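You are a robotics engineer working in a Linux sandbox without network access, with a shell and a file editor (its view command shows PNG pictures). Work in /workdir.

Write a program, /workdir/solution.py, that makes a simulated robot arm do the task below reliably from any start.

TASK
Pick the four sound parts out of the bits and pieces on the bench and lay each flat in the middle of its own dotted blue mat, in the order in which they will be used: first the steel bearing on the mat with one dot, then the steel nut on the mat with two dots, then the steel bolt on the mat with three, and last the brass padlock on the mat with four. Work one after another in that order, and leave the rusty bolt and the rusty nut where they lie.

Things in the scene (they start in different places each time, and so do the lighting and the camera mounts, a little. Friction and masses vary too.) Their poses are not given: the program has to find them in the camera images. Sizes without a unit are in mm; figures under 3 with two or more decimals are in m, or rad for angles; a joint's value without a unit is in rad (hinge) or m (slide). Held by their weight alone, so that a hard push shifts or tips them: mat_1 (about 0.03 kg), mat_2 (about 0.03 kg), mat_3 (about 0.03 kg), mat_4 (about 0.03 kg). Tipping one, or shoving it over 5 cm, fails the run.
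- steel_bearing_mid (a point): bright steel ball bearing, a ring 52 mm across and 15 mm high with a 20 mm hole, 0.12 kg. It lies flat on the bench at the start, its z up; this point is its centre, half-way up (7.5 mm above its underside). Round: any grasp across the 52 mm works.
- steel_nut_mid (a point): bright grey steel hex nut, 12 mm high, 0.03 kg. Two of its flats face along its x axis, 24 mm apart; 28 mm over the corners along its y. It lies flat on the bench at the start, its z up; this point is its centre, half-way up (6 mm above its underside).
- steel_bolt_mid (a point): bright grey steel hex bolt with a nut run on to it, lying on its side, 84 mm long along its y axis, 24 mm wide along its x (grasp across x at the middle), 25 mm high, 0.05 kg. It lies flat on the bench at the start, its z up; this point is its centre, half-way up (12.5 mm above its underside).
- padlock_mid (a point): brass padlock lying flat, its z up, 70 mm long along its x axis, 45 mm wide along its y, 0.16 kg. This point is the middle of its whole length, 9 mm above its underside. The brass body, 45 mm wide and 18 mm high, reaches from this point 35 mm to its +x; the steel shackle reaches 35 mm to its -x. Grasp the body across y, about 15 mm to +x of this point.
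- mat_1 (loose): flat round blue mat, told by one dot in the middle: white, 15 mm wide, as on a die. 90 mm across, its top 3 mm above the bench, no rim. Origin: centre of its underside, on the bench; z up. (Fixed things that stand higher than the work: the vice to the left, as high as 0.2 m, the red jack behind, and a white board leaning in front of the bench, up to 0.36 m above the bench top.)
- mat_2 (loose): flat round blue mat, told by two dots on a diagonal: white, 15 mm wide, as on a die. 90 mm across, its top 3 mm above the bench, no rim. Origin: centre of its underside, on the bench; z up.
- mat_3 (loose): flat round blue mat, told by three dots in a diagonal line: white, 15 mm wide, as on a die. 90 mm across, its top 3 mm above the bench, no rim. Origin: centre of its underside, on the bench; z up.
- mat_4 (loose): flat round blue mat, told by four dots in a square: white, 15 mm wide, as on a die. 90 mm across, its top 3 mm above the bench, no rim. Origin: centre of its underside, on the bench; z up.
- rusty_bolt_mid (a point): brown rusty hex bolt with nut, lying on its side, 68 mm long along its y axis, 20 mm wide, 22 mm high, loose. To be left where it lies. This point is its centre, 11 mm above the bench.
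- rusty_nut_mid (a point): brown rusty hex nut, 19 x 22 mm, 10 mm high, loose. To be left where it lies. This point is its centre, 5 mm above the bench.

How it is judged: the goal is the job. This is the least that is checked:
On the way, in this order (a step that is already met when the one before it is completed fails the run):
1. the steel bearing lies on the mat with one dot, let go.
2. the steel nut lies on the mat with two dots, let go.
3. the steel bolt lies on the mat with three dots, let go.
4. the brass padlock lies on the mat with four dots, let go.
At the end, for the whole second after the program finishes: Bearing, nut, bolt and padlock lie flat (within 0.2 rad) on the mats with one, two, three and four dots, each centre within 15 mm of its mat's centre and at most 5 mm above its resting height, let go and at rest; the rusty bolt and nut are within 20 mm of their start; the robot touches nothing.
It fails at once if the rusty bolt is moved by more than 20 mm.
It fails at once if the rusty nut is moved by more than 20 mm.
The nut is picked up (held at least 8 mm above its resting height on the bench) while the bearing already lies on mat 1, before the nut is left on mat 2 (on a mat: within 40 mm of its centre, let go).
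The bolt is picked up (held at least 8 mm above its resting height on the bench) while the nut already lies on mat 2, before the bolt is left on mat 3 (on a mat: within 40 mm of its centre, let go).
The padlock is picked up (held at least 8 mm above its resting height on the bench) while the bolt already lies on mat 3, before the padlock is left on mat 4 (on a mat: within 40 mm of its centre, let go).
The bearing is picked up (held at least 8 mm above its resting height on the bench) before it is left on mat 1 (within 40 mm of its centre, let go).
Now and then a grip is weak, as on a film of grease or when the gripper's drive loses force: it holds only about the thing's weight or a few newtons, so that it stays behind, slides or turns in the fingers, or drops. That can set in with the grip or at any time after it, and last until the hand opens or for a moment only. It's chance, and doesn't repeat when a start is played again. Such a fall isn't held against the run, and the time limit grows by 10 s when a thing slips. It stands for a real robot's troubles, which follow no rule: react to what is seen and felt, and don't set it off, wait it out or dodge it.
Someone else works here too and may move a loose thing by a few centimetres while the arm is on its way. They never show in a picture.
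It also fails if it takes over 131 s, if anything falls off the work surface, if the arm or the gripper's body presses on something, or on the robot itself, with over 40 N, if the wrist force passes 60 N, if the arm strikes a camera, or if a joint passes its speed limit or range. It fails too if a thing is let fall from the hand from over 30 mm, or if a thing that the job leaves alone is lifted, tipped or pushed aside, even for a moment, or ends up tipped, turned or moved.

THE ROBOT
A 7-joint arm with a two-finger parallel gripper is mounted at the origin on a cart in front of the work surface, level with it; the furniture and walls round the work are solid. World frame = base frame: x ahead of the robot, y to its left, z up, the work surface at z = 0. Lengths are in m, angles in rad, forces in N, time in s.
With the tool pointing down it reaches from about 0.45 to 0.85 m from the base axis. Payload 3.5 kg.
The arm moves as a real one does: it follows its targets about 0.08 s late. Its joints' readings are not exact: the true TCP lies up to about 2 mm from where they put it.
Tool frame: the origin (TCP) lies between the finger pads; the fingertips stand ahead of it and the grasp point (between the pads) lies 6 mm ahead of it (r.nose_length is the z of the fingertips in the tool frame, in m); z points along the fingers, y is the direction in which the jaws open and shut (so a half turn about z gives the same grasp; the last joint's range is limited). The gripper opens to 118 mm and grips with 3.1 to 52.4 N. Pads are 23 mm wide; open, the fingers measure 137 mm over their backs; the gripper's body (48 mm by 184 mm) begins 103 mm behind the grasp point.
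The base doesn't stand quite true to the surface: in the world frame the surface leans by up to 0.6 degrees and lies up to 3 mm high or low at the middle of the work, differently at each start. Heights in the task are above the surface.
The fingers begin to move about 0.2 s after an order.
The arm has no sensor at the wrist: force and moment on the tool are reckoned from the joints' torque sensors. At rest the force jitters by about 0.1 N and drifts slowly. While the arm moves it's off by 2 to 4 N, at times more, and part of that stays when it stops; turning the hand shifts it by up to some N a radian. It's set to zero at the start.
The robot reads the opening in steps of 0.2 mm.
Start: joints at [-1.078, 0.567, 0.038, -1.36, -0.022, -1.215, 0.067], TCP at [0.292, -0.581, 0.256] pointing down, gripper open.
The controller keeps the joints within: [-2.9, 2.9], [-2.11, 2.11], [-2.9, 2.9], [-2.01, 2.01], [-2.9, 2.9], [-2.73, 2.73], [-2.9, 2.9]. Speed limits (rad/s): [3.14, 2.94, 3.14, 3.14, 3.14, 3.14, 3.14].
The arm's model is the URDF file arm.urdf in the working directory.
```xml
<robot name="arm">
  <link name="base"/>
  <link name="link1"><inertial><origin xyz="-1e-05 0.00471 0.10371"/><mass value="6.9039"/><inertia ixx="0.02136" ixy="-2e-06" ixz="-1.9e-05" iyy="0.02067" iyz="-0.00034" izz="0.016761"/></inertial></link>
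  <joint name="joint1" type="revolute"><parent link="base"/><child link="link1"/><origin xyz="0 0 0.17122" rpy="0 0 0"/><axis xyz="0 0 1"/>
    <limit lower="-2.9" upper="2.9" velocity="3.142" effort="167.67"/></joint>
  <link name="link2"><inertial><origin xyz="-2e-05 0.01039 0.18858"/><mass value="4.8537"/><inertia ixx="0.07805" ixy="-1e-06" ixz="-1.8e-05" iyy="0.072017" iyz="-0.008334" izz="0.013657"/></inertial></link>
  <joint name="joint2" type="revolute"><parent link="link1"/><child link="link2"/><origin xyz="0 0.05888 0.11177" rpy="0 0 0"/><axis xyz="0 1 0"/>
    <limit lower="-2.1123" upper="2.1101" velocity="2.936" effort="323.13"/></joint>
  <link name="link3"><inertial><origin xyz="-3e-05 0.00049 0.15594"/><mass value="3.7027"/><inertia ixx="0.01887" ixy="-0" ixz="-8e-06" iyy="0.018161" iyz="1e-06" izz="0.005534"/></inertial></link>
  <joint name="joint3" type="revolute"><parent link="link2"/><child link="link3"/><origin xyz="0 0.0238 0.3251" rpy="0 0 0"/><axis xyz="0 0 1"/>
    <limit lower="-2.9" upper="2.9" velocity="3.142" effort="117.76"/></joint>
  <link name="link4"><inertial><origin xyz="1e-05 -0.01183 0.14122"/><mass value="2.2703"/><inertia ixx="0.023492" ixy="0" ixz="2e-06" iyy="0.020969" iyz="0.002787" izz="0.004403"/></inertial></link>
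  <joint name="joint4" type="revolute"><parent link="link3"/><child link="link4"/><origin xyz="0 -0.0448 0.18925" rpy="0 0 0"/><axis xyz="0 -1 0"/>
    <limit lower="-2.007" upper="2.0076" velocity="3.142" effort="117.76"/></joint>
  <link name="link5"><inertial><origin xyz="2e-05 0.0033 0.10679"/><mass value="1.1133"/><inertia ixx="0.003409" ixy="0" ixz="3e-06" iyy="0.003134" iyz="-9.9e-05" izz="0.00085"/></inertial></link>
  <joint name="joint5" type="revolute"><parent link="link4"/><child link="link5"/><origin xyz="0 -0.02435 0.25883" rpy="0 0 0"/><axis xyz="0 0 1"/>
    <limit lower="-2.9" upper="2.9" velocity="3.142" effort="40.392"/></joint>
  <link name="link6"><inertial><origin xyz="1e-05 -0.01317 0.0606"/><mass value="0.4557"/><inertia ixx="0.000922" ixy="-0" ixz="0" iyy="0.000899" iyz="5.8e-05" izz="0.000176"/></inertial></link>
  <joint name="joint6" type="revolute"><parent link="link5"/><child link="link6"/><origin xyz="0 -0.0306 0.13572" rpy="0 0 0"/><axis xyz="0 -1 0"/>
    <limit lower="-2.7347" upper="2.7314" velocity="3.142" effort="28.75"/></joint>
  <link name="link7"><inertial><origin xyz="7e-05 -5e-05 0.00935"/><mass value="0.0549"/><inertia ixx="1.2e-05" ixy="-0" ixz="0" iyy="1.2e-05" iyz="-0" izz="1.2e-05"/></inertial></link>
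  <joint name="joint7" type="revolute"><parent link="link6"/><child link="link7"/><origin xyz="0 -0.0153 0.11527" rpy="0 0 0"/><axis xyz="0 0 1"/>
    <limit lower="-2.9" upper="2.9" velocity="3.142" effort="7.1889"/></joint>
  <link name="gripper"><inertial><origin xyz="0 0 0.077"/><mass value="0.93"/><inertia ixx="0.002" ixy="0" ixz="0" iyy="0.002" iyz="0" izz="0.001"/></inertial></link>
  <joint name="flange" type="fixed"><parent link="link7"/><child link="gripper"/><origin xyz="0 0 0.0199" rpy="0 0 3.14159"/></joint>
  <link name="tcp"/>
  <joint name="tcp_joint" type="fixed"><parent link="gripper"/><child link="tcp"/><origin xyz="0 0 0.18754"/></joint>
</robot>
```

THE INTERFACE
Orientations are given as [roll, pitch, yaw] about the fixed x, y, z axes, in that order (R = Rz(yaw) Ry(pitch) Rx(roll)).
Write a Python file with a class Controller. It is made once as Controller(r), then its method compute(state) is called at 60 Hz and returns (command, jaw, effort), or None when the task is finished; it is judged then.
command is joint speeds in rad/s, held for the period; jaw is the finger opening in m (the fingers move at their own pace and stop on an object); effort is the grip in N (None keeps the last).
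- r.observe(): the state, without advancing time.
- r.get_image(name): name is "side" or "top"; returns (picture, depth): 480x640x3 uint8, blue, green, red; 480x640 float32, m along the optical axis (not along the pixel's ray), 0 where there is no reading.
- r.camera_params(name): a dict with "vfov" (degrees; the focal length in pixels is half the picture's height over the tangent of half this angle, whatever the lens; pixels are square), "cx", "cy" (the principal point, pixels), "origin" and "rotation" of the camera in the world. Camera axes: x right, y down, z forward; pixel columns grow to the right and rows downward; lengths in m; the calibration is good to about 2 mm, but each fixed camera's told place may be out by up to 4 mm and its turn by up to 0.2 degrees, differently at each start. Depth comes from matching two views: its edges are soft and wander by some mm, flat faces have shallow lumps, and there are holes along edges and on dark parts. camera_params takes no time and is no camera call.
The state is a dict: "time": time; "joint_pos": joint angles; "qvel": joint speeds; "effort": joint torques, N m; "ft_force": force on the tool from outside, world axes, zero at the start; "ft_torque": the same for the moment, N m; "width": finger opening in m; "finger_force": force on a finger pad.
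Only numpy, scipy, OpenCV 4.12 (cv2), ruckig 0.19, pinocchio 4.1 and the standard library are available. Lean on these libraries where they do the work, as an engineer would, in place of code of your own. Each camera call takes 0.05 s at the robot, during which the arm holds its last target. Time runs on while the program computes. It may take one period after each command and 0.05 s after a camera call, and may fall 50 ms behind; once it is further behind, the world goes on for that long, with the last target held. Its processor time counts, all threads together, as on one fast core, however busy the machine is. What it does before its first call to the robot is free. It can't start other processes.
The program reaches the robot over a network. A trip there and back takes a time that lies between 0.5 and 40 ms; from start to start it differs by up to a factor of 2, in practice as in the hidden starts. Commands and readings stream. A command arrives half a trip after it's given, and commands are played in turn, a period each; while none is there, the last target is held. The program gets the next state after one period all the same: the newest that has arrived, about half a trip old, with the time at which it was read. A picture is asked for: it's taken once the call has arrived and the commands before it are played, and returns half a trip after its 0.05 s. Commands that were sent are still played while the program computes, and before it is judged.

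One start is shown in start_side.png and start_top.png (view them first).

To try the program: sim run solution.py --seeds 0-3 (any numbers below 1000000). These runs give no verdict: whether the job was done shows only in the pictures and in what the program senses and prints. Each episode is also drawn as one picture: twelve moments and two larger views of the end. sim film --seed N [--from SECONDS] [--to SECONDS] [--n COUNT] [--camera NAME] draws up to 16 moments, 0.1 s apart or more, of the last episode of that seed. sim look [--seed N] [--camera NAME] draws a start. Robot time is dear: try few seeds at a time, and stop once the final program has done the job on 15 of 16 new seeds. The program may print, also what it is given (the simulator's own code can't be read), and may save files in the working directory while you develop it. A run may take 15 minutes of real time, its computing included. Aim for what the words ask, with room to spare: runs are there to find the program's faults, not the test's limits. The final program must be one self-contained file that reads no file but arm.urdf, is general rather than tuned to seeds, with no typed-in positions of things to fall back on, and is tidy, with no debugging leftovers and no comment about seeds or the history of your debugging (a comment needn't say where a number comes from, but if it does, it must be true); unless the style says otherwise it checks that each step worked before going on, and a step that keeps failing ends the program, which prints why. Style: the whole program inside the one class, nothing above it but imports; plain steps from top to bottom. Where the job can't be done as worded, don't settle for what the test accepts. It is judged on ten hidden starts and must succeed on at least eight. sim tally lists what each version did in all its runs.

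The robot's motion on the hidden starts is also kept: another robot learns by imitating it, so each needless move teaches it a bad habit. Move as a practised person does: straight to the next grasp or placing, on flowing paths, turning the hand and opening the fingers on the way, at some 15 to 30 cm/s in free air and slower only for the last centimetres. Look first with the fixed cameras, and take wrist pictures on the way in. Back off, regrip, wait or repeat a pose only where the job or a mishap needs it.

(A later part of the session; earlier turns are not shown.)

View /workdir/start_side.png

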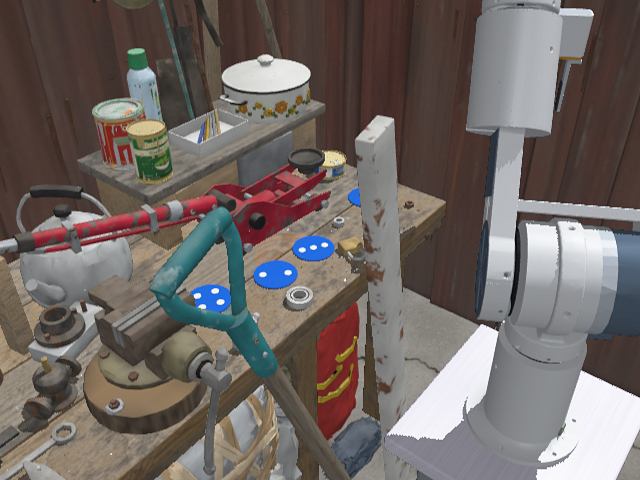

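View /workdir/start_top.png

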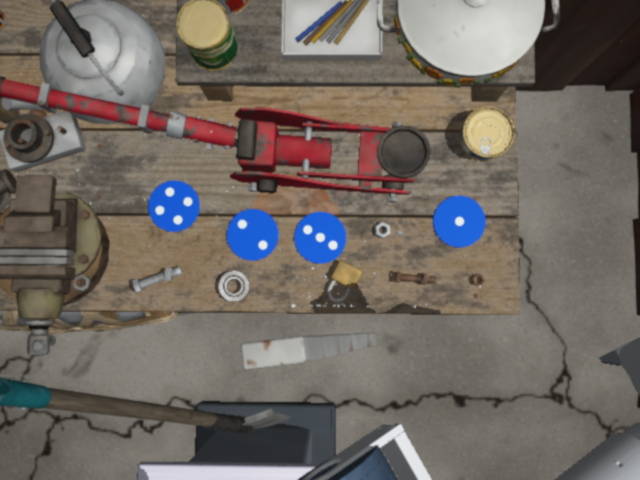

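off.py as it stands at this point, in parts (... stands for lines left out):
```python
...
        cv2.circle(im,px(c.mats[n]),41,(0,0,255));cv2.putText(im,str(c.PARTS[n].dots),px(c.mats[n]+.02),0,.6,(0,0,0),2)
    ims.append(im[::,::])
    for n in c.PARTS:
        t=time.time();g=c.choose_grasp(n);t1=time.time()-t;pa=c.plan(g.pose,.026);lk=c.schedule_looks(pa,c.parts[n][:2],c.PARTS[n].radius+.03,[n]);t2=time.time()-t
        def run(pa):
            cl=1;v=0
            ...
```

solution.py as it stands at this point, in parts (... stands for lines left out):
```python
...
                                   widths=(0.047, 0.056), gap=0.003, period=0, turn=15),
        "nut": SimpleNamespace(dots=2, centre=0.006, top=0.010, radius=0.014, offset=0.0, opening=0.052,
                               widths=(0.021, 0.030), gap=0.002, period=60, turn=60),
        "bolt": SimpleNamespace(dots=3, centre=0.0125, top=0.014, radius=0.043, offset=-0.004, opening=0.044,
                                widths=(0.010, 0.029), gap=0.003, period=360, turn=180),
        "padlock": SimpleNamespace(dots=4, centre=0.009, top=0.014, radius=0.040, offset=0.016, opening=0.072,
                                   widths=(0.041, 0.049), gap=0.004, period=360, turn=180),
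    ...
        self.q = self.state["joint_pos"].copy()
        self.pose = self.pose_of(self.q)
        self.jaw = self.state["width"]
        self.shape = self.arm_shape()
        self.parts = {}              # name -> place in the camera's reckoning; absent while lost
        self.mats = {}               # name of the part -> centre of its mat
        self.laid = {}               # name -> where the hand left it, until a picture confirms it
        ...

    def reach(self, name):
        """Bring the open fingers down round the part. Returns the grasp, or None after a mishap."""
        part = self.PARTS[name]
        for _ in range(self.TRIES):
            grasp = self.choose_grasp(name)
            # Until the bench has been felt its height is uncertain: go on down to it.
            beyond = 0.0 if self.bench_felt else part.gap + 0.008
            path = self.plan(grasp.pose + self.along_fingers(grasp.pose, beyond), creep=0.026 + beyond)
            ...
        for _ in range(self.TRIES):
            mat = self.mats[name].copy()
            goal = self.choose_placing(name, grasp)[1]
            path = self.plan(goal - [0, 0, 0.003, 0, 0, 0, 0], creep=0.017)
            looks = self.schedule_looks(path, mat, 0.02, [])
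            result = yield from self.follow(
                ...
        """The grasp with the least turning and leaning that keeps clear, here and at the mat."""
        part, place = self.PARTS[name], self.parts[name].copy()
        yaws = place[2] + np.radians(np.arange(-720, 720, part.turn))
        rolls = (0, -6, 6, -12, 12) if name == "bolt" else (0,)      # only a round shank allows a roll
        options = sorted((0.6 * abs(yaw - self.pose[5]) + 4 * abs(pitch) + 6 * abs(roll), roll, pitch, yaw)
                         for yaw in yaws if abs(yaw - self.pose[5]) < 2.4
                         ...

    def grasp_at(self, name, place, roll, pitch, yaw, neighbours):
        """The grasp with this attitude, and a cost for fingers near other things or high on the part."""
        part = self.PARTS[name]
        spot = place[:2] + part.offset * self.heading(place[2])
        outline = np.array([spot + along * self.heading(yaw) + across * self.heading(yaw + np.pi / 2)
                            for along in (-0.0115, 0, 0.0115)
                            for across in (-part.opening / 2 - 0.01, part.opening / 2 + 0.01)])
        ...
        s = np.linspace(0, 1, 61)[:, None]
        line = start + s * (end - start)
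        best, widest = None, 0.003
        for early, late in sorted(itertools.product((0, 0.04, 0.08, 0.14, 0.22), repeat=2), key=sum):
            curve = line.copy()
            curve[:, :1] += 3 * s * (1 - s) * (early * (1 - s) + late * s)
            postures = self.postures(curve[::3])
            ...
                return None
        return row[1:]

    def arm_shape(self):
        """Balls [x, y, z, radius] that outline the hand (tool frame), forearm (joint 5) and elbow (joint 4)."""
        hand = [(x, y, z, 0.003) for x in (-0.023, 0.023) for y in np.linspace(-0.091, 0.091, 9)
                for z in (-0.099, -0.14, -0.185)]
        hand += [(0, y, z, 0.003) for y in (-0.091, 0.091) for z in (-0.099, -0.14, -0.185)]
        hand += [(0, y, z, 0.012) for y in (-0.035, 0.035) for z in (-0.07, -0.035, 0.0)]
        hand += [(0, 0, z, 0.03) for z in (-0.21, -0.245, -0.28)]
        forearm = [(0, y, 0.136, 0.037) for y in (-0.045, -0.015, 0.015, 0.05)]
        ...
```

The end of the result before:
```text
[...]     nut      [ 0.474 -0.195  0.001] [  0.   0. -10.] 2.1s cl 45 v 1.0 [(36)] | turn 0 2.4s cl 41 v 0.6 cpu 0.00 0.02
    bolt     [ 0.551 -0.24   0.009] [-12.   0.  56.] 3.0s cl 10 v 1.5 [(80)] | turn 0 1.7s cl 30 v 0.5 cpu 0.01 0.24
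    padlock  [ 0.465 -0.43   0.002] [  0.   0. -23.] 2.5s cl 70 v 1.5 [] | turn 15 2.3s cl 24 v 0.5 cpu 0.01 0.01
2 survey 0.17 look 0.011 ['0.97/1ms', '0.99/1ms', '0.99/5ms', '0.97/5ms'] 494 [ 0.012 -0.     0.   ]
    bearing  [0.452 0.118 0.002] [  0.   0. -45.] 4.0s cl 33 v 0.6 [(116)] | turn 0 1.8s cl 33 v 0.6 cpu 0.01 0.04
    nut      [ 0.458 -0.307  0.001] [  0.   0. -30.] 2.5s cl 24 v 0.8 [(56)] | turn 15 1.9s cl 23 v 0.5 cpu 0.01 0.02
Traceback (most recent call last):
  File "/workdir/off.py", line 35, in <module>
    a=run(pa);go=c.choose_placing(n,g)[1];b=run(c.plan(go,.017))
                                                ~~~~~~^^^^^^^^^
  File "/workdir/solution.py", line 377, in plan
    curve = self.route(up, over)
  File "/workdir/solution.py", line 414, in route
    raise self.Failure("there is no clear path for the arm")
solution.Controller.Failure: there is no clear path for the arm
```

```bash
cd /workdir; cat > t.py <<'E'
from off import *
D=load()[2];c=Controller(Rb(D));c.survey()
g=c.choose_grasp('bolt');print(g.pose,c.choose_placing('bolt',g))
c.pose=g.pose;c.q=c.solve(g.pose);go=c.choose_placing('bolt',g)[1]
a,b=c.raised(g.pose),c.raised(go)
for s in np.linspace(0,1,21):
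    p=a+s*(b-a);q=c.solve(p)
    if q is None: print(p,None);continue
    ce,ra=c.balls(q);d,i=c.obstacles.query(ce);k=(d-ra).argmin();print(p[:3],(d-ra)[k].round(3),c.obstacles.data[i[k]])
O=c.obstacles.data
H=np.zeros((90,170));i=((.8-O[:,0])/.006+.3).astype(int);j=((.42-O[:,1])/.006+.3).astype(int);k=(i>=0)&(i<90)&(j>=0)&(j<170);np.maximum.at(H,(i[k],j[k]),O[k,2])
z=cv2.applyColorMap(np.clip(H/.25*255,0,255).astype('u1'),cv2.COLORMAP_JET);z=cv2.resize(z,None,fx=9,fy=9,interpolation=0)
for x in np.arange(.3,.8,.05): cv2.line(z,(0,int((.8-x)*1500)),(2000,int((.8-x)*1500)),(255,255,255));cv2.putText(z,'%.2f'%x,(0,int((.8-x)*1500)),0,.5,(255,255,255))
for y in np.arange(-.6,.42,.05): cv2.line(z,(int((.42-y)*1500),0),(int((.42-y)*1500),1040),(255,255,255));cv2.putText(z,'%.2f'%y,(int((.42-y)*1500),15),0,.5,(255,255,255))
im=c.flatten(D['top'][0][0],np.array([.53,-.09]),np.array([.27,.51]),.006/9,.17)[::-1,::-1][:,:z.shape[1]].copy()
for y in np.arange(-.6,.42,.05): cv2.line(im,(int((.42-y)*1500),0),(int((.42-y)*1500),1040),(255,255,255))
cv2.imwrite('a.png',np.vstack([z,im]))
E
python3 t.py
```

View /workdir/a.png

```text
[ 0.55  -0.252  0.01   0.209  0.    -1.554 -0.4  ] (np.float64(0.0), array([ 0.571,  0.109,  0.013,  0.209,  0.   , -1.554, -0.4  ]))
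[ 0.541 -0.252  0.048] 0.028 [ 0.612 -0.258  0.072]
[ 0.543 -0.234  0.048] 0.027 [ 0.612 -0.234  0.074]
[ 0.544 -0.216  0.048] 0.03 [ 0.612 -0.234  0.074]
[ 0.545 -0.198  0.048] 0.037 [ 0.618 -0.222  0.07 ]
[ 0.546 -0.18   0.048] 0.04 [ 0.372 -0.156  0.224]
[ 0.547 -0.162  0.048] 0.037 [ 0.624 -0.15   0.061]
[ 0.548 -0.144  0.048] 0.029 [ 0.618 -0.132  0.066]
[ 0.549 -0.126  0.048] 0.027 [ 0.618 -0.126  0.067]
[ 0.55  -0.108  0.048] 0.025 [ 0.618 -0.108  0.067]
[ 0.551 -0.09   0.048] 0.013 [ 0.6   -0.072  0.074]
[ 0.552 -0.072  0.048] 0.0 [ 0.594 -0.066  0.071]
[ 0.553 -0.054  0.048] -0.001 [ 0.594 -0.054  0.066]
[ 0.555 -0.036  0.048] 0.004 [ 0.594 -0.048  0.07 ]
[ 0.556 -0.018  0.048] 0.02 [ 0.594 -0.048  0.07 ]
[0.557 0.    0.048] 0.026 [ 0.624 -0.006  0.063]
[0.558 0.018 0.048] 0.032 [ 0.624 -0.006  0.063]
[0.559 0.036 0.048] 0.044 [ 0.624 -0.006  0.063]
[0.56  0.054 0.048] 0.058 [0.678 0.03  0.151]
[0.561 0.073 0.048] 0.058 [0.684 0.072 0.162]
[0.562 0.091 0.048] 0.057 [0.684 0.072 0.162]
[0.563 0.109 0.048] 0.057 [0.684 0.132 0.16 ]
```

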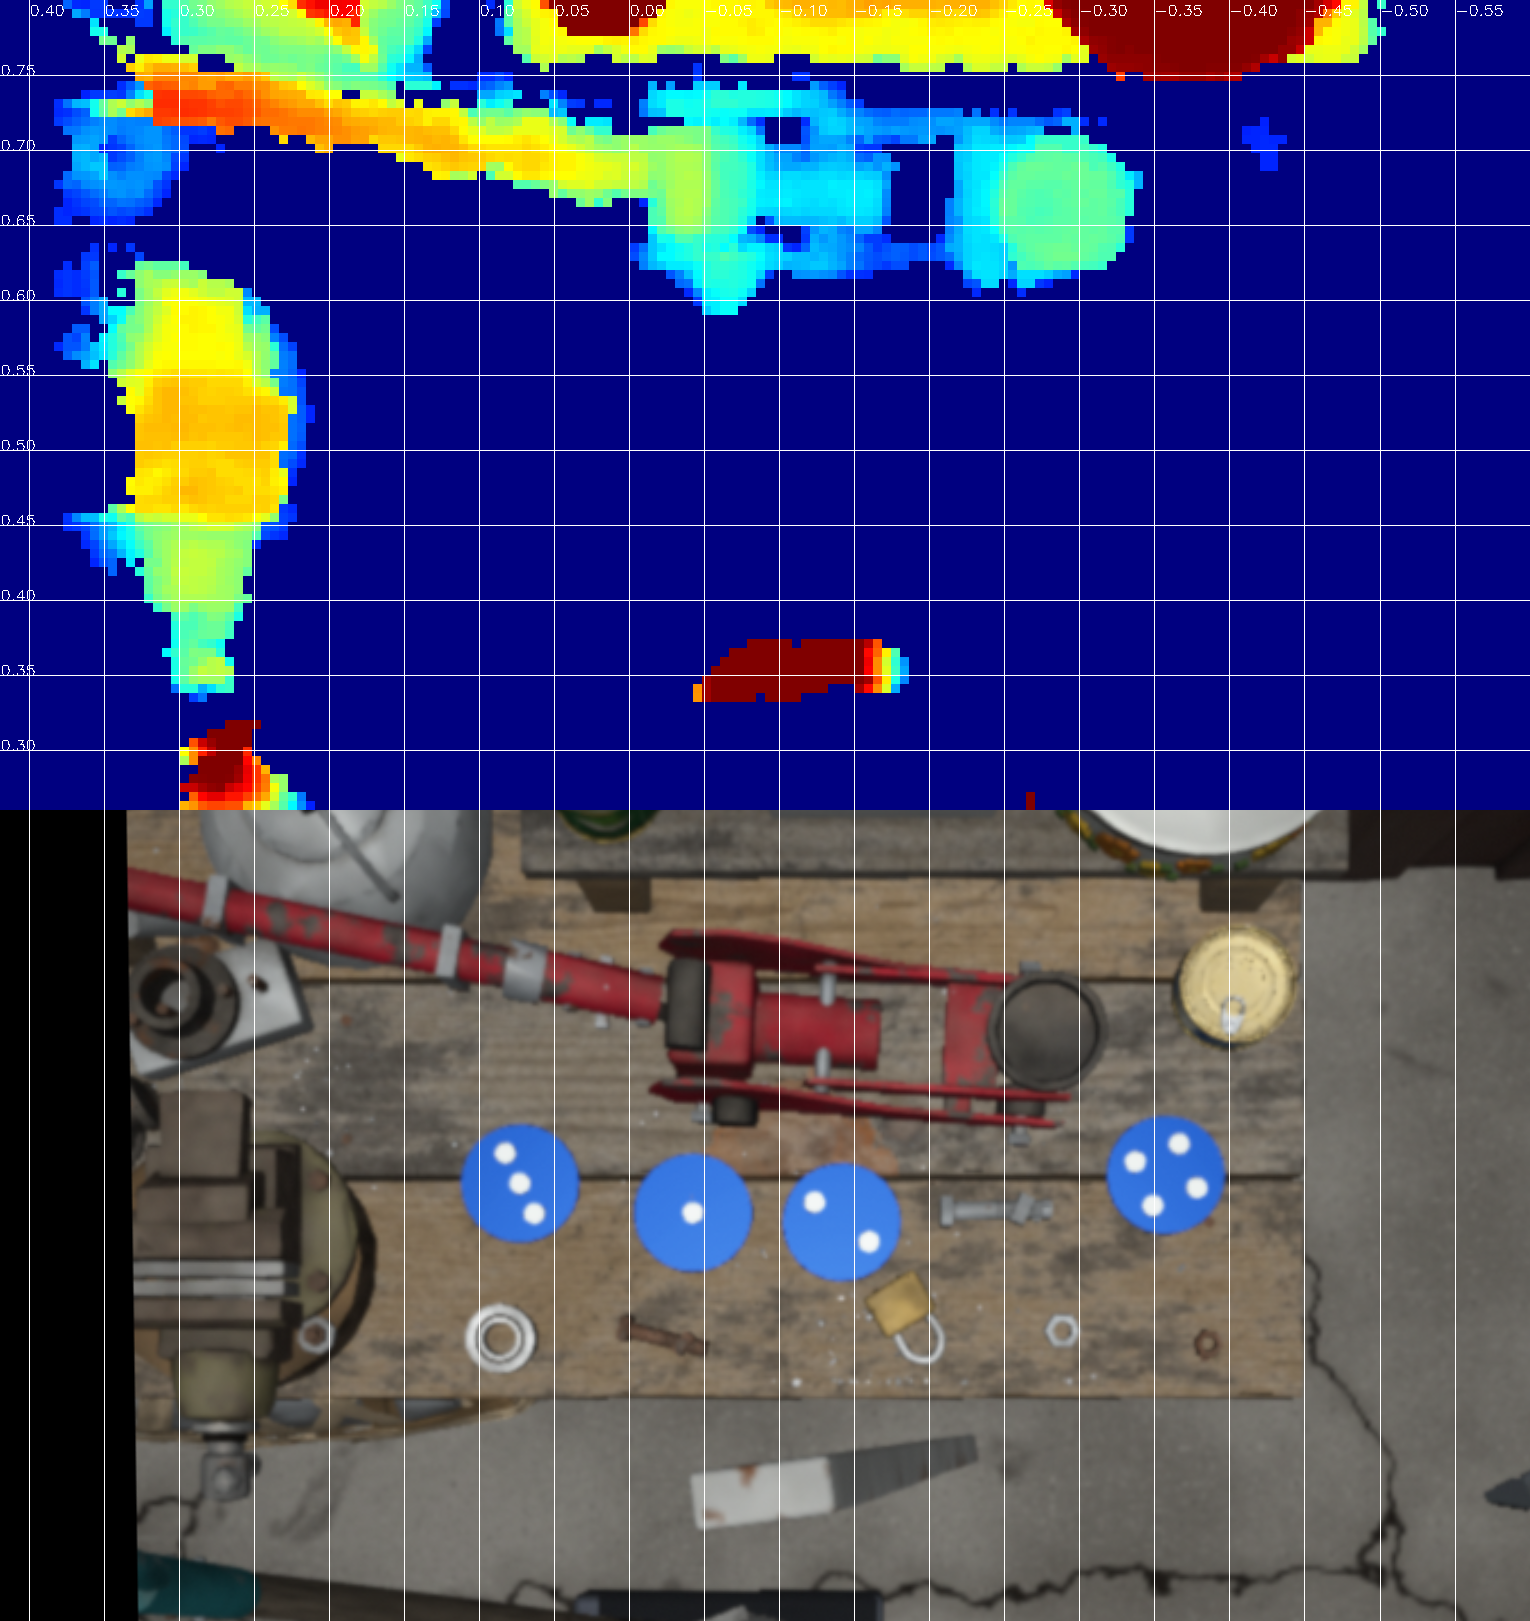

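```bash
cd /workdir; python3 - <<'E'
s=open('solution.py').read()
def rep(a,b):
    global s
    assert s.count(a)==1,a
    s=s.replace(a,b)
rep('''        for early, late in sorted(itertools.product((0, 0.04, 0.08, 0.14, 0.22), repeat=2), key=sum):
''','''        bows = itertools.product((0, -0.035, 0.04, -0.07, 0.08, 0.14, 0.22), repeat=2)
        for early, late in sorted(bows, key=np.linalg.norm):
''')
rep("else (0,)      # only a round shank allows a roll","else (0, -4, 4)      # a round shank allows more roll")
rep('''        self.shape = self.arm_shape()
''','''        self.shape = self.arm_shape(self.jaw)
''')
rep("def arm_shape(self):","def arm_shape(self, opening):")
rep("for y in (-0.035, 0.035) for z","for y in (-opening / 2, opening / 2) for z")
rep('''        part = self.PARTS[name]
        for _ in range(self.TRIES):
''','''        part = self.PARTS[name]
        self.shape = self.arm_shape(part.opening)
        for _ in range(self.TRIES):
''')
rep("opening=0.044,\n                                widths=(0.010, 0.029), gap=0.003","opening=0.042,\n                                widths=(0.010, 0.029), gap=0.0025")
rep('''            path = self.plan(goal - [''','''            if goal is None:
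                raise self.Failure(f"there is no room to lay the {name} on its mat")
            path = self.plan(goal - [''')
open('solution.py','w').write(s)
E
sed -i 's/t=time.time();g=c.choose_grasp/c.shape=c.arm_shape(c.PARTS[n].opening);t=time.time();g=c.choose_grasp/' off.py
python3 off.py v | sed 's/np.int64//g'
```

View /workdir/a.png

```text
0 survey 0.19 look 0.010 ['0.98/1ms', '0.98/1ms', '0.99/5ms', '0.97/5ms'] 572 [0.005 0.009 0.   ]
    bearing  [ 0.544 -0.245  0.001] [  0.   0. -45.] 2.9s cl 34 v 0.6 [(80)] | turn 0 1.6s cl 20 v 0.4 cpu 0.01 0.02
    nut      [0.466 0.004 0.002] [ 0.  0. -8.] 2.2s cl 20 v 0.6 [] | turn 15 2.6s cl 38 v 0.7 cpu 0.01 0.02
    bolt     [ 0.468 -0.183  0.007] [12.  0. 66.] 2.5s cl 29 v 1.0 [] | turn -60 2.5s cl 21 v 1.0 cpu 0.06 0.06
    padlock  [0.475 0.126 0.009] [4. 0. 9.] 1.9s cl 15 v 0.7 [] | turn -30 1.9s cl 15 v 0.5 cpu 0.02 0.03
1 survey 0.18 look 0.010 ['0.97/1ms', '0.98/1ms', '0.99/6ms', '0.98/5ms'] 573 [-0.     0.005  0.   ]
    bearing  [ 0.471 -0.304  0.002] [  0.   0. -30.] 2.7s cl 1000 v 0.6 [(68)] | turn 0 2.2s cl 39 v 0.5 cpu 0.01 0.02
    nut      [ 0.474 -0.195  0.001] [  0.   0. -10.] 2.1s cl 45 v 1.0 [(36)] | turn 0 2.4s cl 41 v 0.6 cpu 0.00 0.02
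    bolt     [ 0.551 -0.24   0.008] [-12.   0.  56.] 3.0s cl 24 v 1.6 [(80)] | turn 0 1.7s cl 29 v 0.5 cpu 0.01 0.04
    padlock  [ 0.465 -0.43   0.002] [  0.   0. -23.] 2.5s cl 69 v 1.5 [] | turn 15 2.3s cl 24 v 0.5 cpu 0.01 0.01
2 survey 0.16 look 0.009 ['0.97/1ms', '0.99/1ms', '0.99/5ms', '0.97/5ms'] 494 [ 0.012 -0.     0.   ]
    bearing  [0.452 0.118 0.002] [  0.   0. -45.] 4.0s cl 30 v 0.7 [(120)] | turn 0 1.8s cl 33 v 0.6 cpu 0.01 0.08
    nut      [ 0.458 -0.307  0.001] [  0.   0. -30.] 2.5s cl 27 v 0.8 [(56)] | turn 15 1.9s cl 23 v 0.5 cpu 0.01 0.02
    bolt     [ 0.55  -0.252  0.009] [ 12.   0. -89.] 2.4s cl 22 v 0.9 [] | turn 0 2.5s cl 22 v 0.8 cpu 0.02 0.03
    padlock  [ 0.477 -0.184  0.003] [   0.    0. -149.] 2.8s cl 28 v 0.6 [(84)] | turn 0 2.0s cl 36 v 0.8 cpu 0.00 0.01
3 survey 0.16 look 0.010 ['0.98/1ms', '1.00/1ms', '0.99/5ms', '0.97/5ms'] 1048 [-0.006  0.001  0.   ]
    bearing  [0.454 0.004 0.005] [  0.   6. -30.] 3.6s cl 20 v 0.6 [(108)] | turn 0 1.8s cl 22 v 0.5 cpu 0.02 0.09
    nut      [ 0.459 -0.181  0.003] [ 0.  0. -2.] 2.0s cl 22 v 1.2 [(32)] | turn 0 2.0s cl 36 v 0.7 cpu 0.00 0.01
    bolt     [ 0.459 -0.413  0.003] [  0.   0. -87.] 2.5s cl 36 v 1.3 [] | turn 30 2.6s cl 31 v 0.5 cpu 0.01 0.02
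    padlock  [ 0.559 -0.249  0.004] [ 0.  0. -4.] 2.5s cl 24 v 1.3 [(44)] | turn 0 2.5s cl 25 v 0.5 cpu 0.00 0.02
4 survey 0.16 look 0.009 ['0.98/1ms', '1.00/1ms', '0.99/5ms', '0.97/5ms'] 799 [-0.003  0.011  0.   ]
    bearing  [ 0.451 -0.002  0.005] [  0.   6. -30.] 3.6s cl 22 v 0.6 [(100)] | turn 0 1.5s cl 22 v 0.5 cpu 0.01 0.11
    nut      [ 0.463 -0.184  0.001] [  0.   0. -12.] 2.1s cl 41 v 1.0 [(36)] | turn 0 1.5s cl 29 v 0.4 cpu 0.00 0.02
    bolt     [ 0.538 -0.238  0.007] [-12.   0.  71.] 2.5s cl 29 v 2.2 [] | turn 0 2.5s cl 26 v 0.9 cpu 0.05 0.06
    padlock  [ 0.474 -0.298  0.002] [ 0.  0. 23.] 3.1s cl 21 v 0.6 [(100)] | turn 0 1.7s cl 46 v 0.8 cpu 0.00 0.02
5 survey 0.17 look 0.011 ['0.98/1ms', '0.99/1ms', '0.99/5ms', '0.97/5ms'] 392 [-0.001 -0.003  0.   ]
    bearing  [ 0.455 -0.412  0.004] [  0.   0. -75.] 2.4s cl 1000 v 0.5 [(60)] | turn 0 2.2s cl 25 v 0.5 cpu 0.01 0.01
    nut      [ 0.459 -0.     0.004] [ -4.   0. -27.] 2.2s cl 25 v 0.7 [] | turn 0 1.7s cl 27 v 0.6 cpu 0.01 0.02
    bolt     [ 0.548 -0.242  0.009] [ 12.   0. -92.] 3.0s cl 24 v 0.5 [(84)] | turn 0 1.6s cl 24 v 0.5 cpu 0.01 0.03
    padlock  [0.481 0.123 0.007] [ 4.  0. -9.] 3.5s cl 24 v 0.5 [(80)] | turn 0 1.8s cl 26 v 0.5 cpu 0.01 0.02
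6 survey 0.17 look 0.011 ['0.97/1ms', '1.00/1ms', '0.99/5ms', '0.97/5ms'] 833 [-0.004  0.     0.   ]
    bearing  [0.461 0.122 0.003] [  0.   0. -75.] 4.0s cl 22 v 0.7 [(116)] | turn 0 2.1s cl 22 v 0.6 cpu 0.01 0.08
    nut      [ 0.455 -0.311  0.002] [  0.   0. -90.] 2.2s cl 22 v 0.5 [(44)] | turn 0 1.7s cl 42 v 0.9 cpu 0.00 0.01
    bolt     [ 0.455 -0.181  0.004] [  0.   6. -66.] 2.4s cl 28 v 0.6 [] | turn 15 1.9s cl 22 v 0.5 cpu 0.01 0.02
    padlock  [0.485 0.006 0.007] [ 0.  0. 20.] 2.3s cl 22 v 1.4 [] | turn 0 1.7s cl 27 v 0.6 cpu 0.02 0.03
7 survey 0.16 look 0.009 ['0.97/1ms', '0.99/1ms', '0.99/6ms', '0.98/5ms'] 648 [0.011 0.01  0.   ]
    bearing  [ 0.454 -0.424 -0.002] [  0.   0. -90.] 2.4s cl 1000 v 0.5 [(56)] | turn 0 1.6s cl 30 v 0.4 cpu 0.01 0.02
    nut      [0.463 0.13  0.003] [  0.   0. -96.] 3.3s cl 30 v 0.6 [] | turn 45 1.9s cl 22 v 1.2 cpu 0.02 0.03
    bolt     [0.459 0.008 0.003] [   0.   -6. -105.] 2.3s cl 22 v 1.2 [(28)] | turn 0 1.8s cl 31 v 0.5 cpu 0.00 0.01
    padlock  [ 0.568 -0.247  0.002] [   0.    0. -177.] 2.4s cl 28 v 1.1 [(32)] | turn 0 1.9s cl 28 v 0.5 cpu 0.00 0.02
8 survey 0.17 look 0.010 ['0.98/1ms', '0.99/1ms', '0.99/5ms', '0.98/5ms'] 1173 [ 0.005 -0.004  0.   ]
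    bearing  [0.448 0.003 0.006] [ -4.   0. -60.] 3.6s cl 20 v 0.6 [(96)] | turn -15 2.7s cl 20 v 0.7 cpu 0.02 0.12
    nut      [0.447 0.123 0.001] [  0.   0. -41.] 3.4s cl 19 v 0.6 [] | turn 0 1.7s cl 19 v 0.7 cpu 0.01 0.02
    bolt     [ 0.46  -0.42   0.003] [  0.   0. -89.] 3.5s cl 22 v 0.5 [(116)] | turn 30 2.6s cl 24 v 0.5 cpu 0.01 0.02
    padlock  [ 0.562 -0.241  0.006] [ 0. -6. 19.] 2.6s cl 20 v 1.7 [(44)] | turn 0 1.6s cl 23 v 0.4 cpu 0.01 0.02
9 survey 0.15 look 0.010 ['0.96/1ms', '0.98/1ms', '0.98/5ms', '0.97/5ms'] 987 [-0.001  0.005  0.   ]
    bearing  [ 0.467 -0.185  0.003] [0. 0. 0.] 3.1s cl 52 v 0.6 [(88)] | turn 0 1.8s cl 48 v 0.6 cpu 0.02 0.03
    nut      [ 0.452 -0.413  0.   ] [  0.   0. -29.] 2.9s cl 48 v 0.5 [(76)] | turn 0 2.2s cl 25 v 0.5 cpu 0.00 0.01
    bolt     [ 0.546 -0.236  0.008] [  12.    0. -101.] 2.4s cl 25 v 1.0 [] | turn 0 1.7s cl 29 v 0.5 cpu 0.01 0.02
    padlock  [0.483 0.131 0.005] [   0.    0. -150.] 3.4s cl 19 v 1.1 [] | turn -15 1.6s cl 19 v 0.7 cpu 0.01 0.02
10 survey 0.17 look 0.011 ['0.98/1ms', '0.99/1ms', '0.98/5ms', '0.97/5ms'] 1054 [-0.001 -0.002  0.   ]
    bearing  [0.456 0.13  0.003] [  0.   0. -75.] 4.0s cl 16 v 0.6 [(120)] | turn -15 3.0s cl 24 v 0.6 cpu 0.01 0.08
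    nut      [ 0.466 -0.002  0.002] [  0.   0. -15.] 3.1s cl 29 v 0.6 [] | turn 0 1.8s cl 31 v 0.5 cpu 0.01 0.02
    bolt     [ 0.458 -0.301  0.003] [ 0.  0. 73.] 2.7s cl 31 v 1.6 [] | turn -45 2.8s cl 21 v 1.0 cpu 0.02 0.03
    padlock  [ 0.474 -0.196  0.004] [ 0.  0. -6.] 2.7s cl 30 v 0.5 [(68)] | turn 0 1.8s cl 39 v 0.5 cpu 0.00 0.02
11 survey 0.15 look 0.009 ['0.98/1ms', '1.00/1ms', '0.99/5ms', '0.98/5ms'] 863 [-0.005 -0.004  0.   ]
    bearing  [ 0.458 -0.414  0.005] [  0.   0. -90.] 2.4s cl 1000 v 0.5 [(56)] | turn 0 1.6s cl 36 v 0.5 cpu 0.01 0.02
    nut      [0.472 0.123 0.002] [  0.   0. -61.] 3.4s cl 30 v 0.6 [] | turn 15 1.8s cl 29 v 0.9 cpu 0.01 0.02
    bolt     [ 0.462 -0.181  0.011] [ -12.   -6. -120.] 2.5s cl 22 v 1.2 [(32)] | turn 0 1.5s cl 22 v 0.5 cpu 0.03 0.05
    padlock  [0.485 0.011 0.007] [   0.    0. -161.] 2.2s cl 22 v 1.2 [] | turn 0 1.7s cl 22 v 0.6 cpu 0.02 0.03
12 survey 0.16 look 0.010 ['0.97/1ms', '1.00/1ms', '0.98/5ms', '0.98/5ms'] 951 [ 0.008 -0.005  0.   ]
    bearing  [0.456 0.133 0.001] [  0.   0. -90.] 4.1s cl 22 v 0.7 [(120)] | turn 0 3.1s cl 22 v 0.7 cpu 0.01 0.08
    nut      [ 0.461 -0.297  0.002] [  0.   0. -48.] 2.2s cl 36 v 1.1 [] | turn 0 2.2s cl 33 v 0.5 cpu 0.01 0.02
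    bolt     [ 0.552 -0.237  0.01 ] [ 12.   0. -88.] 2.4s cl 22 v 0.5 [(52)] | turn 0 1.5s cl 22 v 0.4 cpu 0.02 0.03
    padlock  [ 0.475 -0.412  0.005] [ 0.  0. -4.] 2.8s cl 19 v 1.2 [(52)] | turn 0 3.1s cl 32 v 0.5 cpu 0.00 0.01
13 survey 0.15 look 0.009 ['0.97/1ms', '0.99/1ms', '0.99/5ms', '0.97/5ms'] 791 [-0.002  0.002  0.   ]
    bearing  [ 0.464 -0.309  0.003] [  0.   0. -90.] 2.6s cl 66 v 0.6 [(68)] | turn 0 1.7s cl 39 v 0.8 cpu 0.01 0.02
    nut      [0.455 0.006 0.005] [ -4.   0. -87.] 3.0s cl 22 v 0.5 [] | turn 0 1.8s cl 20 v 0.6 cpu 0.00 0.11
    bolt     [ 0.453 -0.412  0.002] [  0.   0. -68.] 2.5s cl 29 v 0.8 [(56)] | turn 30 3.1s cl 32 v 0.5 cpu 0.01 0.01
    padlock  [0.485 0.128 0.008] [ 4.  0. -6.] 2.0s cl 19 v 1.2 [] | turn 0 1.8s cl 19 v 0.5 cpu 0.01 0.02
14 survey 0.16 look 0.010 ['0.98/1ms', '0.98/1ms', '0.99/5ms', '0.97/5ms'] 1154 [ 0.001 -0.003  0.   ]
    bearing  [ 0.543 -0.242  0.004] [  0.   0. -60.] 2.9s cl 22 v 0.6 [(80)] | turn 0 1.6s cl 22 v 0.4 cpu 0.00 0.01
    nut      [ 0.466 -0.183  0.002] [  0.   0. -70.] 1.8s cl 21 v 0.3 [] | turn 15 2.4s cl 21 v 0.5 cpu 0.01 0.02
    bolt     [0.466 0.132 0.002] [   0.    0. -120.] 2.3s cl 22 v 1.4 [] | turn -30 1.9s cl 22 v 0.5 cpu 0.01 0.02
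    padlock  [ 0.471 -0.298  0.005] [   0.    0. -179.] 2.6s cl 18 v 0.5 [(60)] | turn 0 1.7s cl 22 v 0.8 cpu 0.00 0.02
15 survey 0.16 look 0.009 ['0.98/1ms', '0.99/1ms', '0.97/6ms', '0.95/5ms'] 857 [0.   0.01 0.  ]
    bearing  [ 0.46  -0.002  0.007] [ -4.   0. -45.] 3.6s cl 20 v 0.7 [(96)] | turn 0 1.5s cl 22 v 0.5 cpu 0.01 0.08
    nut      [ 0.543 -0.239  0.   ] [  0.   0. -24.] 2.3s cl 26 v 1.1 [(44)] | turn 0 2.4s cl 23 v 0.5 cpu 0.00 0.03
    bolt     [0.46  0.135 0.005] [  0.   0. -66.] 2.1s cl 32 v 1.2 [(28)] | turn 0 2.2s cl 24 v 0.6 cpu 0.00 0.01
    padlock  [ 0.479 -0.175  0.003] [   0.    0. -154.] 2.5s cl 24 v 1.4 [] | turn 0 2.0s cl 41 v 0.7 cpu 0.00 0.01
16 survey 0.15 look 0.009 ['0.96/1ms', '0.99/1ms', '0.98/5ms', '0.97/6ms'] 263 [0.002 0.008 0.   ]
    bearing  [ 0.454 -0.182  0.002] [  0.   0. -60.] 2.9s cl 36 v 0.7 [(84)] | turn -30 2.1s cl 31 v 0.7 cpu 0.01 0.02
    nut      [0.463 0.122 0.003] [   0.    0. -111.] 3.3s cl 23 v 0.8 [] | turn 0 2.2s cl 25 v 0.6 cpu 0.00 0.02
    bolt     [ 0.459 -0.298  0.001] [  0.   0. -83.] 2.2s cl 30 v 1.1 [(44)] | turn 30 2.3s cl 25 v 0.5 cpu 0.00 0.01
    padlock  [ 0.559 -0.261  0.003] [  0.   0. -32.] 2.4s cl 21 v 0.9 [(48)] | turn 0 2.5s cl 21 v 0.5 cpu 0.00 0.11
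17 survey 0.15 look 0.009 ['0.98/1ms', '1.00/1ms', '0.96/5ms', '0.97/5ms'] 424 [0.01  0.002 0.   ]
    bearing  [ 0.451 -0.413  0.001] [  0.   0. -75.] 2.4s cl 1000 v 0.5 [(52)] | turn -30 2.3s cl 25 v 0.9 cpu 0.02 0.03
    nut      [0.459 0.131 0.001] [   0.    0. -123.] 2.5s cl 29 v 0.8 [] | turn -30 1.8s cl 26 v 0.9 cpu 0.01 0.02
    bolt     [ 0.472 -0.176  0.002] [  0.   6. -74.] 2.9s cl 20 v 1.5 [(84)] | turn 45 2.0s cl 28 v 0.5 cpu 0.02 0.05
    padlock  [ 0.559 -0.256  0.003] [  0.   0. -32.] 2.3s cl 21 v 0.5 [(36)] | turn -30 1.8s cl 23 v 0.7 cpu 0.01 0.04
18 survey 0.15 look 0.009 ['0.97/1ms', '0.99/1ms', '0.99/5ms', '0.97/5ms'] 827 [-0.    -0.009  0.   ]
    bearing  [ 0.463 -0.312  0.005] [  0.   0. -60.] 2.6s cl 59 v 0.6 [(64)] | turn 0 2.7s cl 26 v 0.5 cpu 0.00 0.01
    nut      [ 0.457 -0.191  0.003] [  0.   0. -25.] 2.7s cl 29 v 1.0 [(68)] | turn 15 1.6s cl 28 v 0.4 cpu 0.01 0.02
    bolt     [ 0.459 -0.005  0.008] [-12.   0. -77.] 2.5s cl 27 v 1.7 [] | turn 30 1.6s cl 24 v 0.9 cpu 0.03 0.04
    padlock  [ 0.477 -0.416  0.007] [ 0.  0. 33.] 3.1s cl 23 v 1.5 [(84)] | turn 0 1.6s cl 48 v 0.5 cpu 0.00 0.01
19 survey 0.16 look 0.011 ['0.98/1ms', '1.00/1ms', '0.98/5ms', '0.96/5ms'] 510 [0.007 0.004 0.   ]
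    bearing  [ 0.451 -0.419  0.001] [  0.   0. -45.] 2.4s cl 1000 v 0.5 [(48)] | turn 0 3.1s cl 22 v 0.5 cpu 0.01 0.01
    nut      [ 0.543 -0.237  0.001] [  0.   0. -16.] 2.8s cl 21 v 0.9 [(72)] | turn 15 1.8s cl 26 v 0.7 cpu 0.01 0.03
    bolt     [0.46  0.14  0.003] [ 0.  0. 86.] 3.6s cl 26 v 0.5 [] | turn 0 2.2s cl 34 v 0.6 cpu 0.00 0.02
    padlock  [0.474 0.009 0.007] [0. 0. 9.] 2.5s cl 26 v 1.5 [] | turn 0 1.5s cl 28 v 0.5 cpu 0.01 0.03
20 survey 0.16 look 0.011 ['0.97/1ms', '0.98/1ms', '0.98/6ms', '0.97/5ms'] 892 [ 0.004 -0.009  0.   ]
    bearing  [ 0.457 -0.009  0.006] [ -4.   0. -30.] 3.6s cl 27 v 0.7 [(100)] | turn 0 1.5s cl 27 v 0.5 cpu 0.02 0.08
    nut      [ 0.46  -0.2    0.003] [  0.   0. -38.] 2.1s cl 46 v 0.6 [(40)] | turn 0 2.4s cl 43 v 0.6 cpu 0.00 0.02
    bolt     [ 0.456 -0.419  0.005] [   0.    0. -106.] 3.5s cl 33 v 0.5 [(116)] | turn 0 1.6s cl 50 v 0.4 cpu 0.00 0.02
    padlock  [0.469 0.125 0.005] [  -4.    0. -159.] 3.4s cl 21 v 0.9 [] | turn -15 2.2s cl 21 v 0.6 cpu 0.01 0.02
21 survey 0.17 look 0.011 ['0.97/1ms', '0.99/1ms', '0.99/6ms', '0.98/5ms'] 945 [-0.004 -0.001  0.   ]
    bearing  [0.468 0.131 0.003] [  0.   0. -60.] 4.0s cl 26 v 0.6 [(124)] | turn 0 1.8s cl 33 v 0.6 cpu 0.00 0.08
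    nut      [ 0.557 -0.241  0.002] [  0.   0. -49.] 2.3s cl 21 v 0.7 [(52)] | turn 0 2.5s cl 21 v 0.5 cpu 0.00 0.02
    bolt     [0.465 0.015 0.003] [  0.   0. -78.] 2.1s cl 20 v 0.6 [] | turn 0 2.7s cl 18 v 0.5 cpu 0.00 0.01
    padlock  [ 0.474 -0.41   0.005] [   0.    0. -167.] 2.5s cl 30 v 1.3 [] | turn 0 2.2s cl 34 v 0.5 cpu 0.00 0.01
22 survey 0.16 look 0.010 ['0.97/1ms', '0.99/1ms', '0.99/6ms', '0.97/5ms'] 688 [-0.    -0.001  0.   ]
    bearing  [ 0.459 -0.311  0.003] [  0.   0. -30.] 2.6s cl 1000 v 0.6 [(64)] | turn 0 2.8s cl 46 v 0.5 cpu 0.01 0.02
    nut      [0.459 0.005 0.004] [ -4.   0. -31.] 2.0s cl 27 v 0.6 [(36)] | turn 0 1.5s cl 27 v 0.5 cpu 0.00 0.01
    bolt     [ 0.539 -0.245  0.009] [-12.   0.  59.] 2.7s cl 22 v 2.1 [(44)] | turn 0 1.6s cl 22 v 0.6 cpu 0.02 0.03
    padlock  [ 0.469 -0.419  0.004] [ 0.  0. 20.] 2.6s cl 34 v 0.5 [(64)] | turn 0 1.6s cl 40 v 0.5 cpu 0.00 0.01
23 survey 0.17 look 0.012 ['0.98/1ms', '0.97/1ms', '0.99/5ms', '0.97/5ms'] 550 [ 0.006 -0.003  0.   ]
    bearing  [ 0.458 -0.192  0.003] [  0.   0. -15.] 3.0s cl 60 v 0.6 [(84)] | turn 0 1.6s cl 25 v 0.4 cpu 0.01 0.02
    nut      [0.465 0.003 0.001] [  0.   0. -10.] 2.0s cl 25 v 0.5 [] | turn 0 1.8s cl 47 v 0.6 cpu 0.00 0.02
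    bolt     [ 0.464 -0.301  0.003] [ 0.  0. 80.] 3.3s cl 27 v 1.3 [(104)] | turn 0 1.7s cl 51 v 0.8 cpu 0.00 0.02
    padlock  [0.481 0.123 0.006] [ 4.  0. -8.] 3.6s cl 23 v 1.1 [] | turn 0 1.8s cl 23 v 0.5 cpu 0.01 0.04
```

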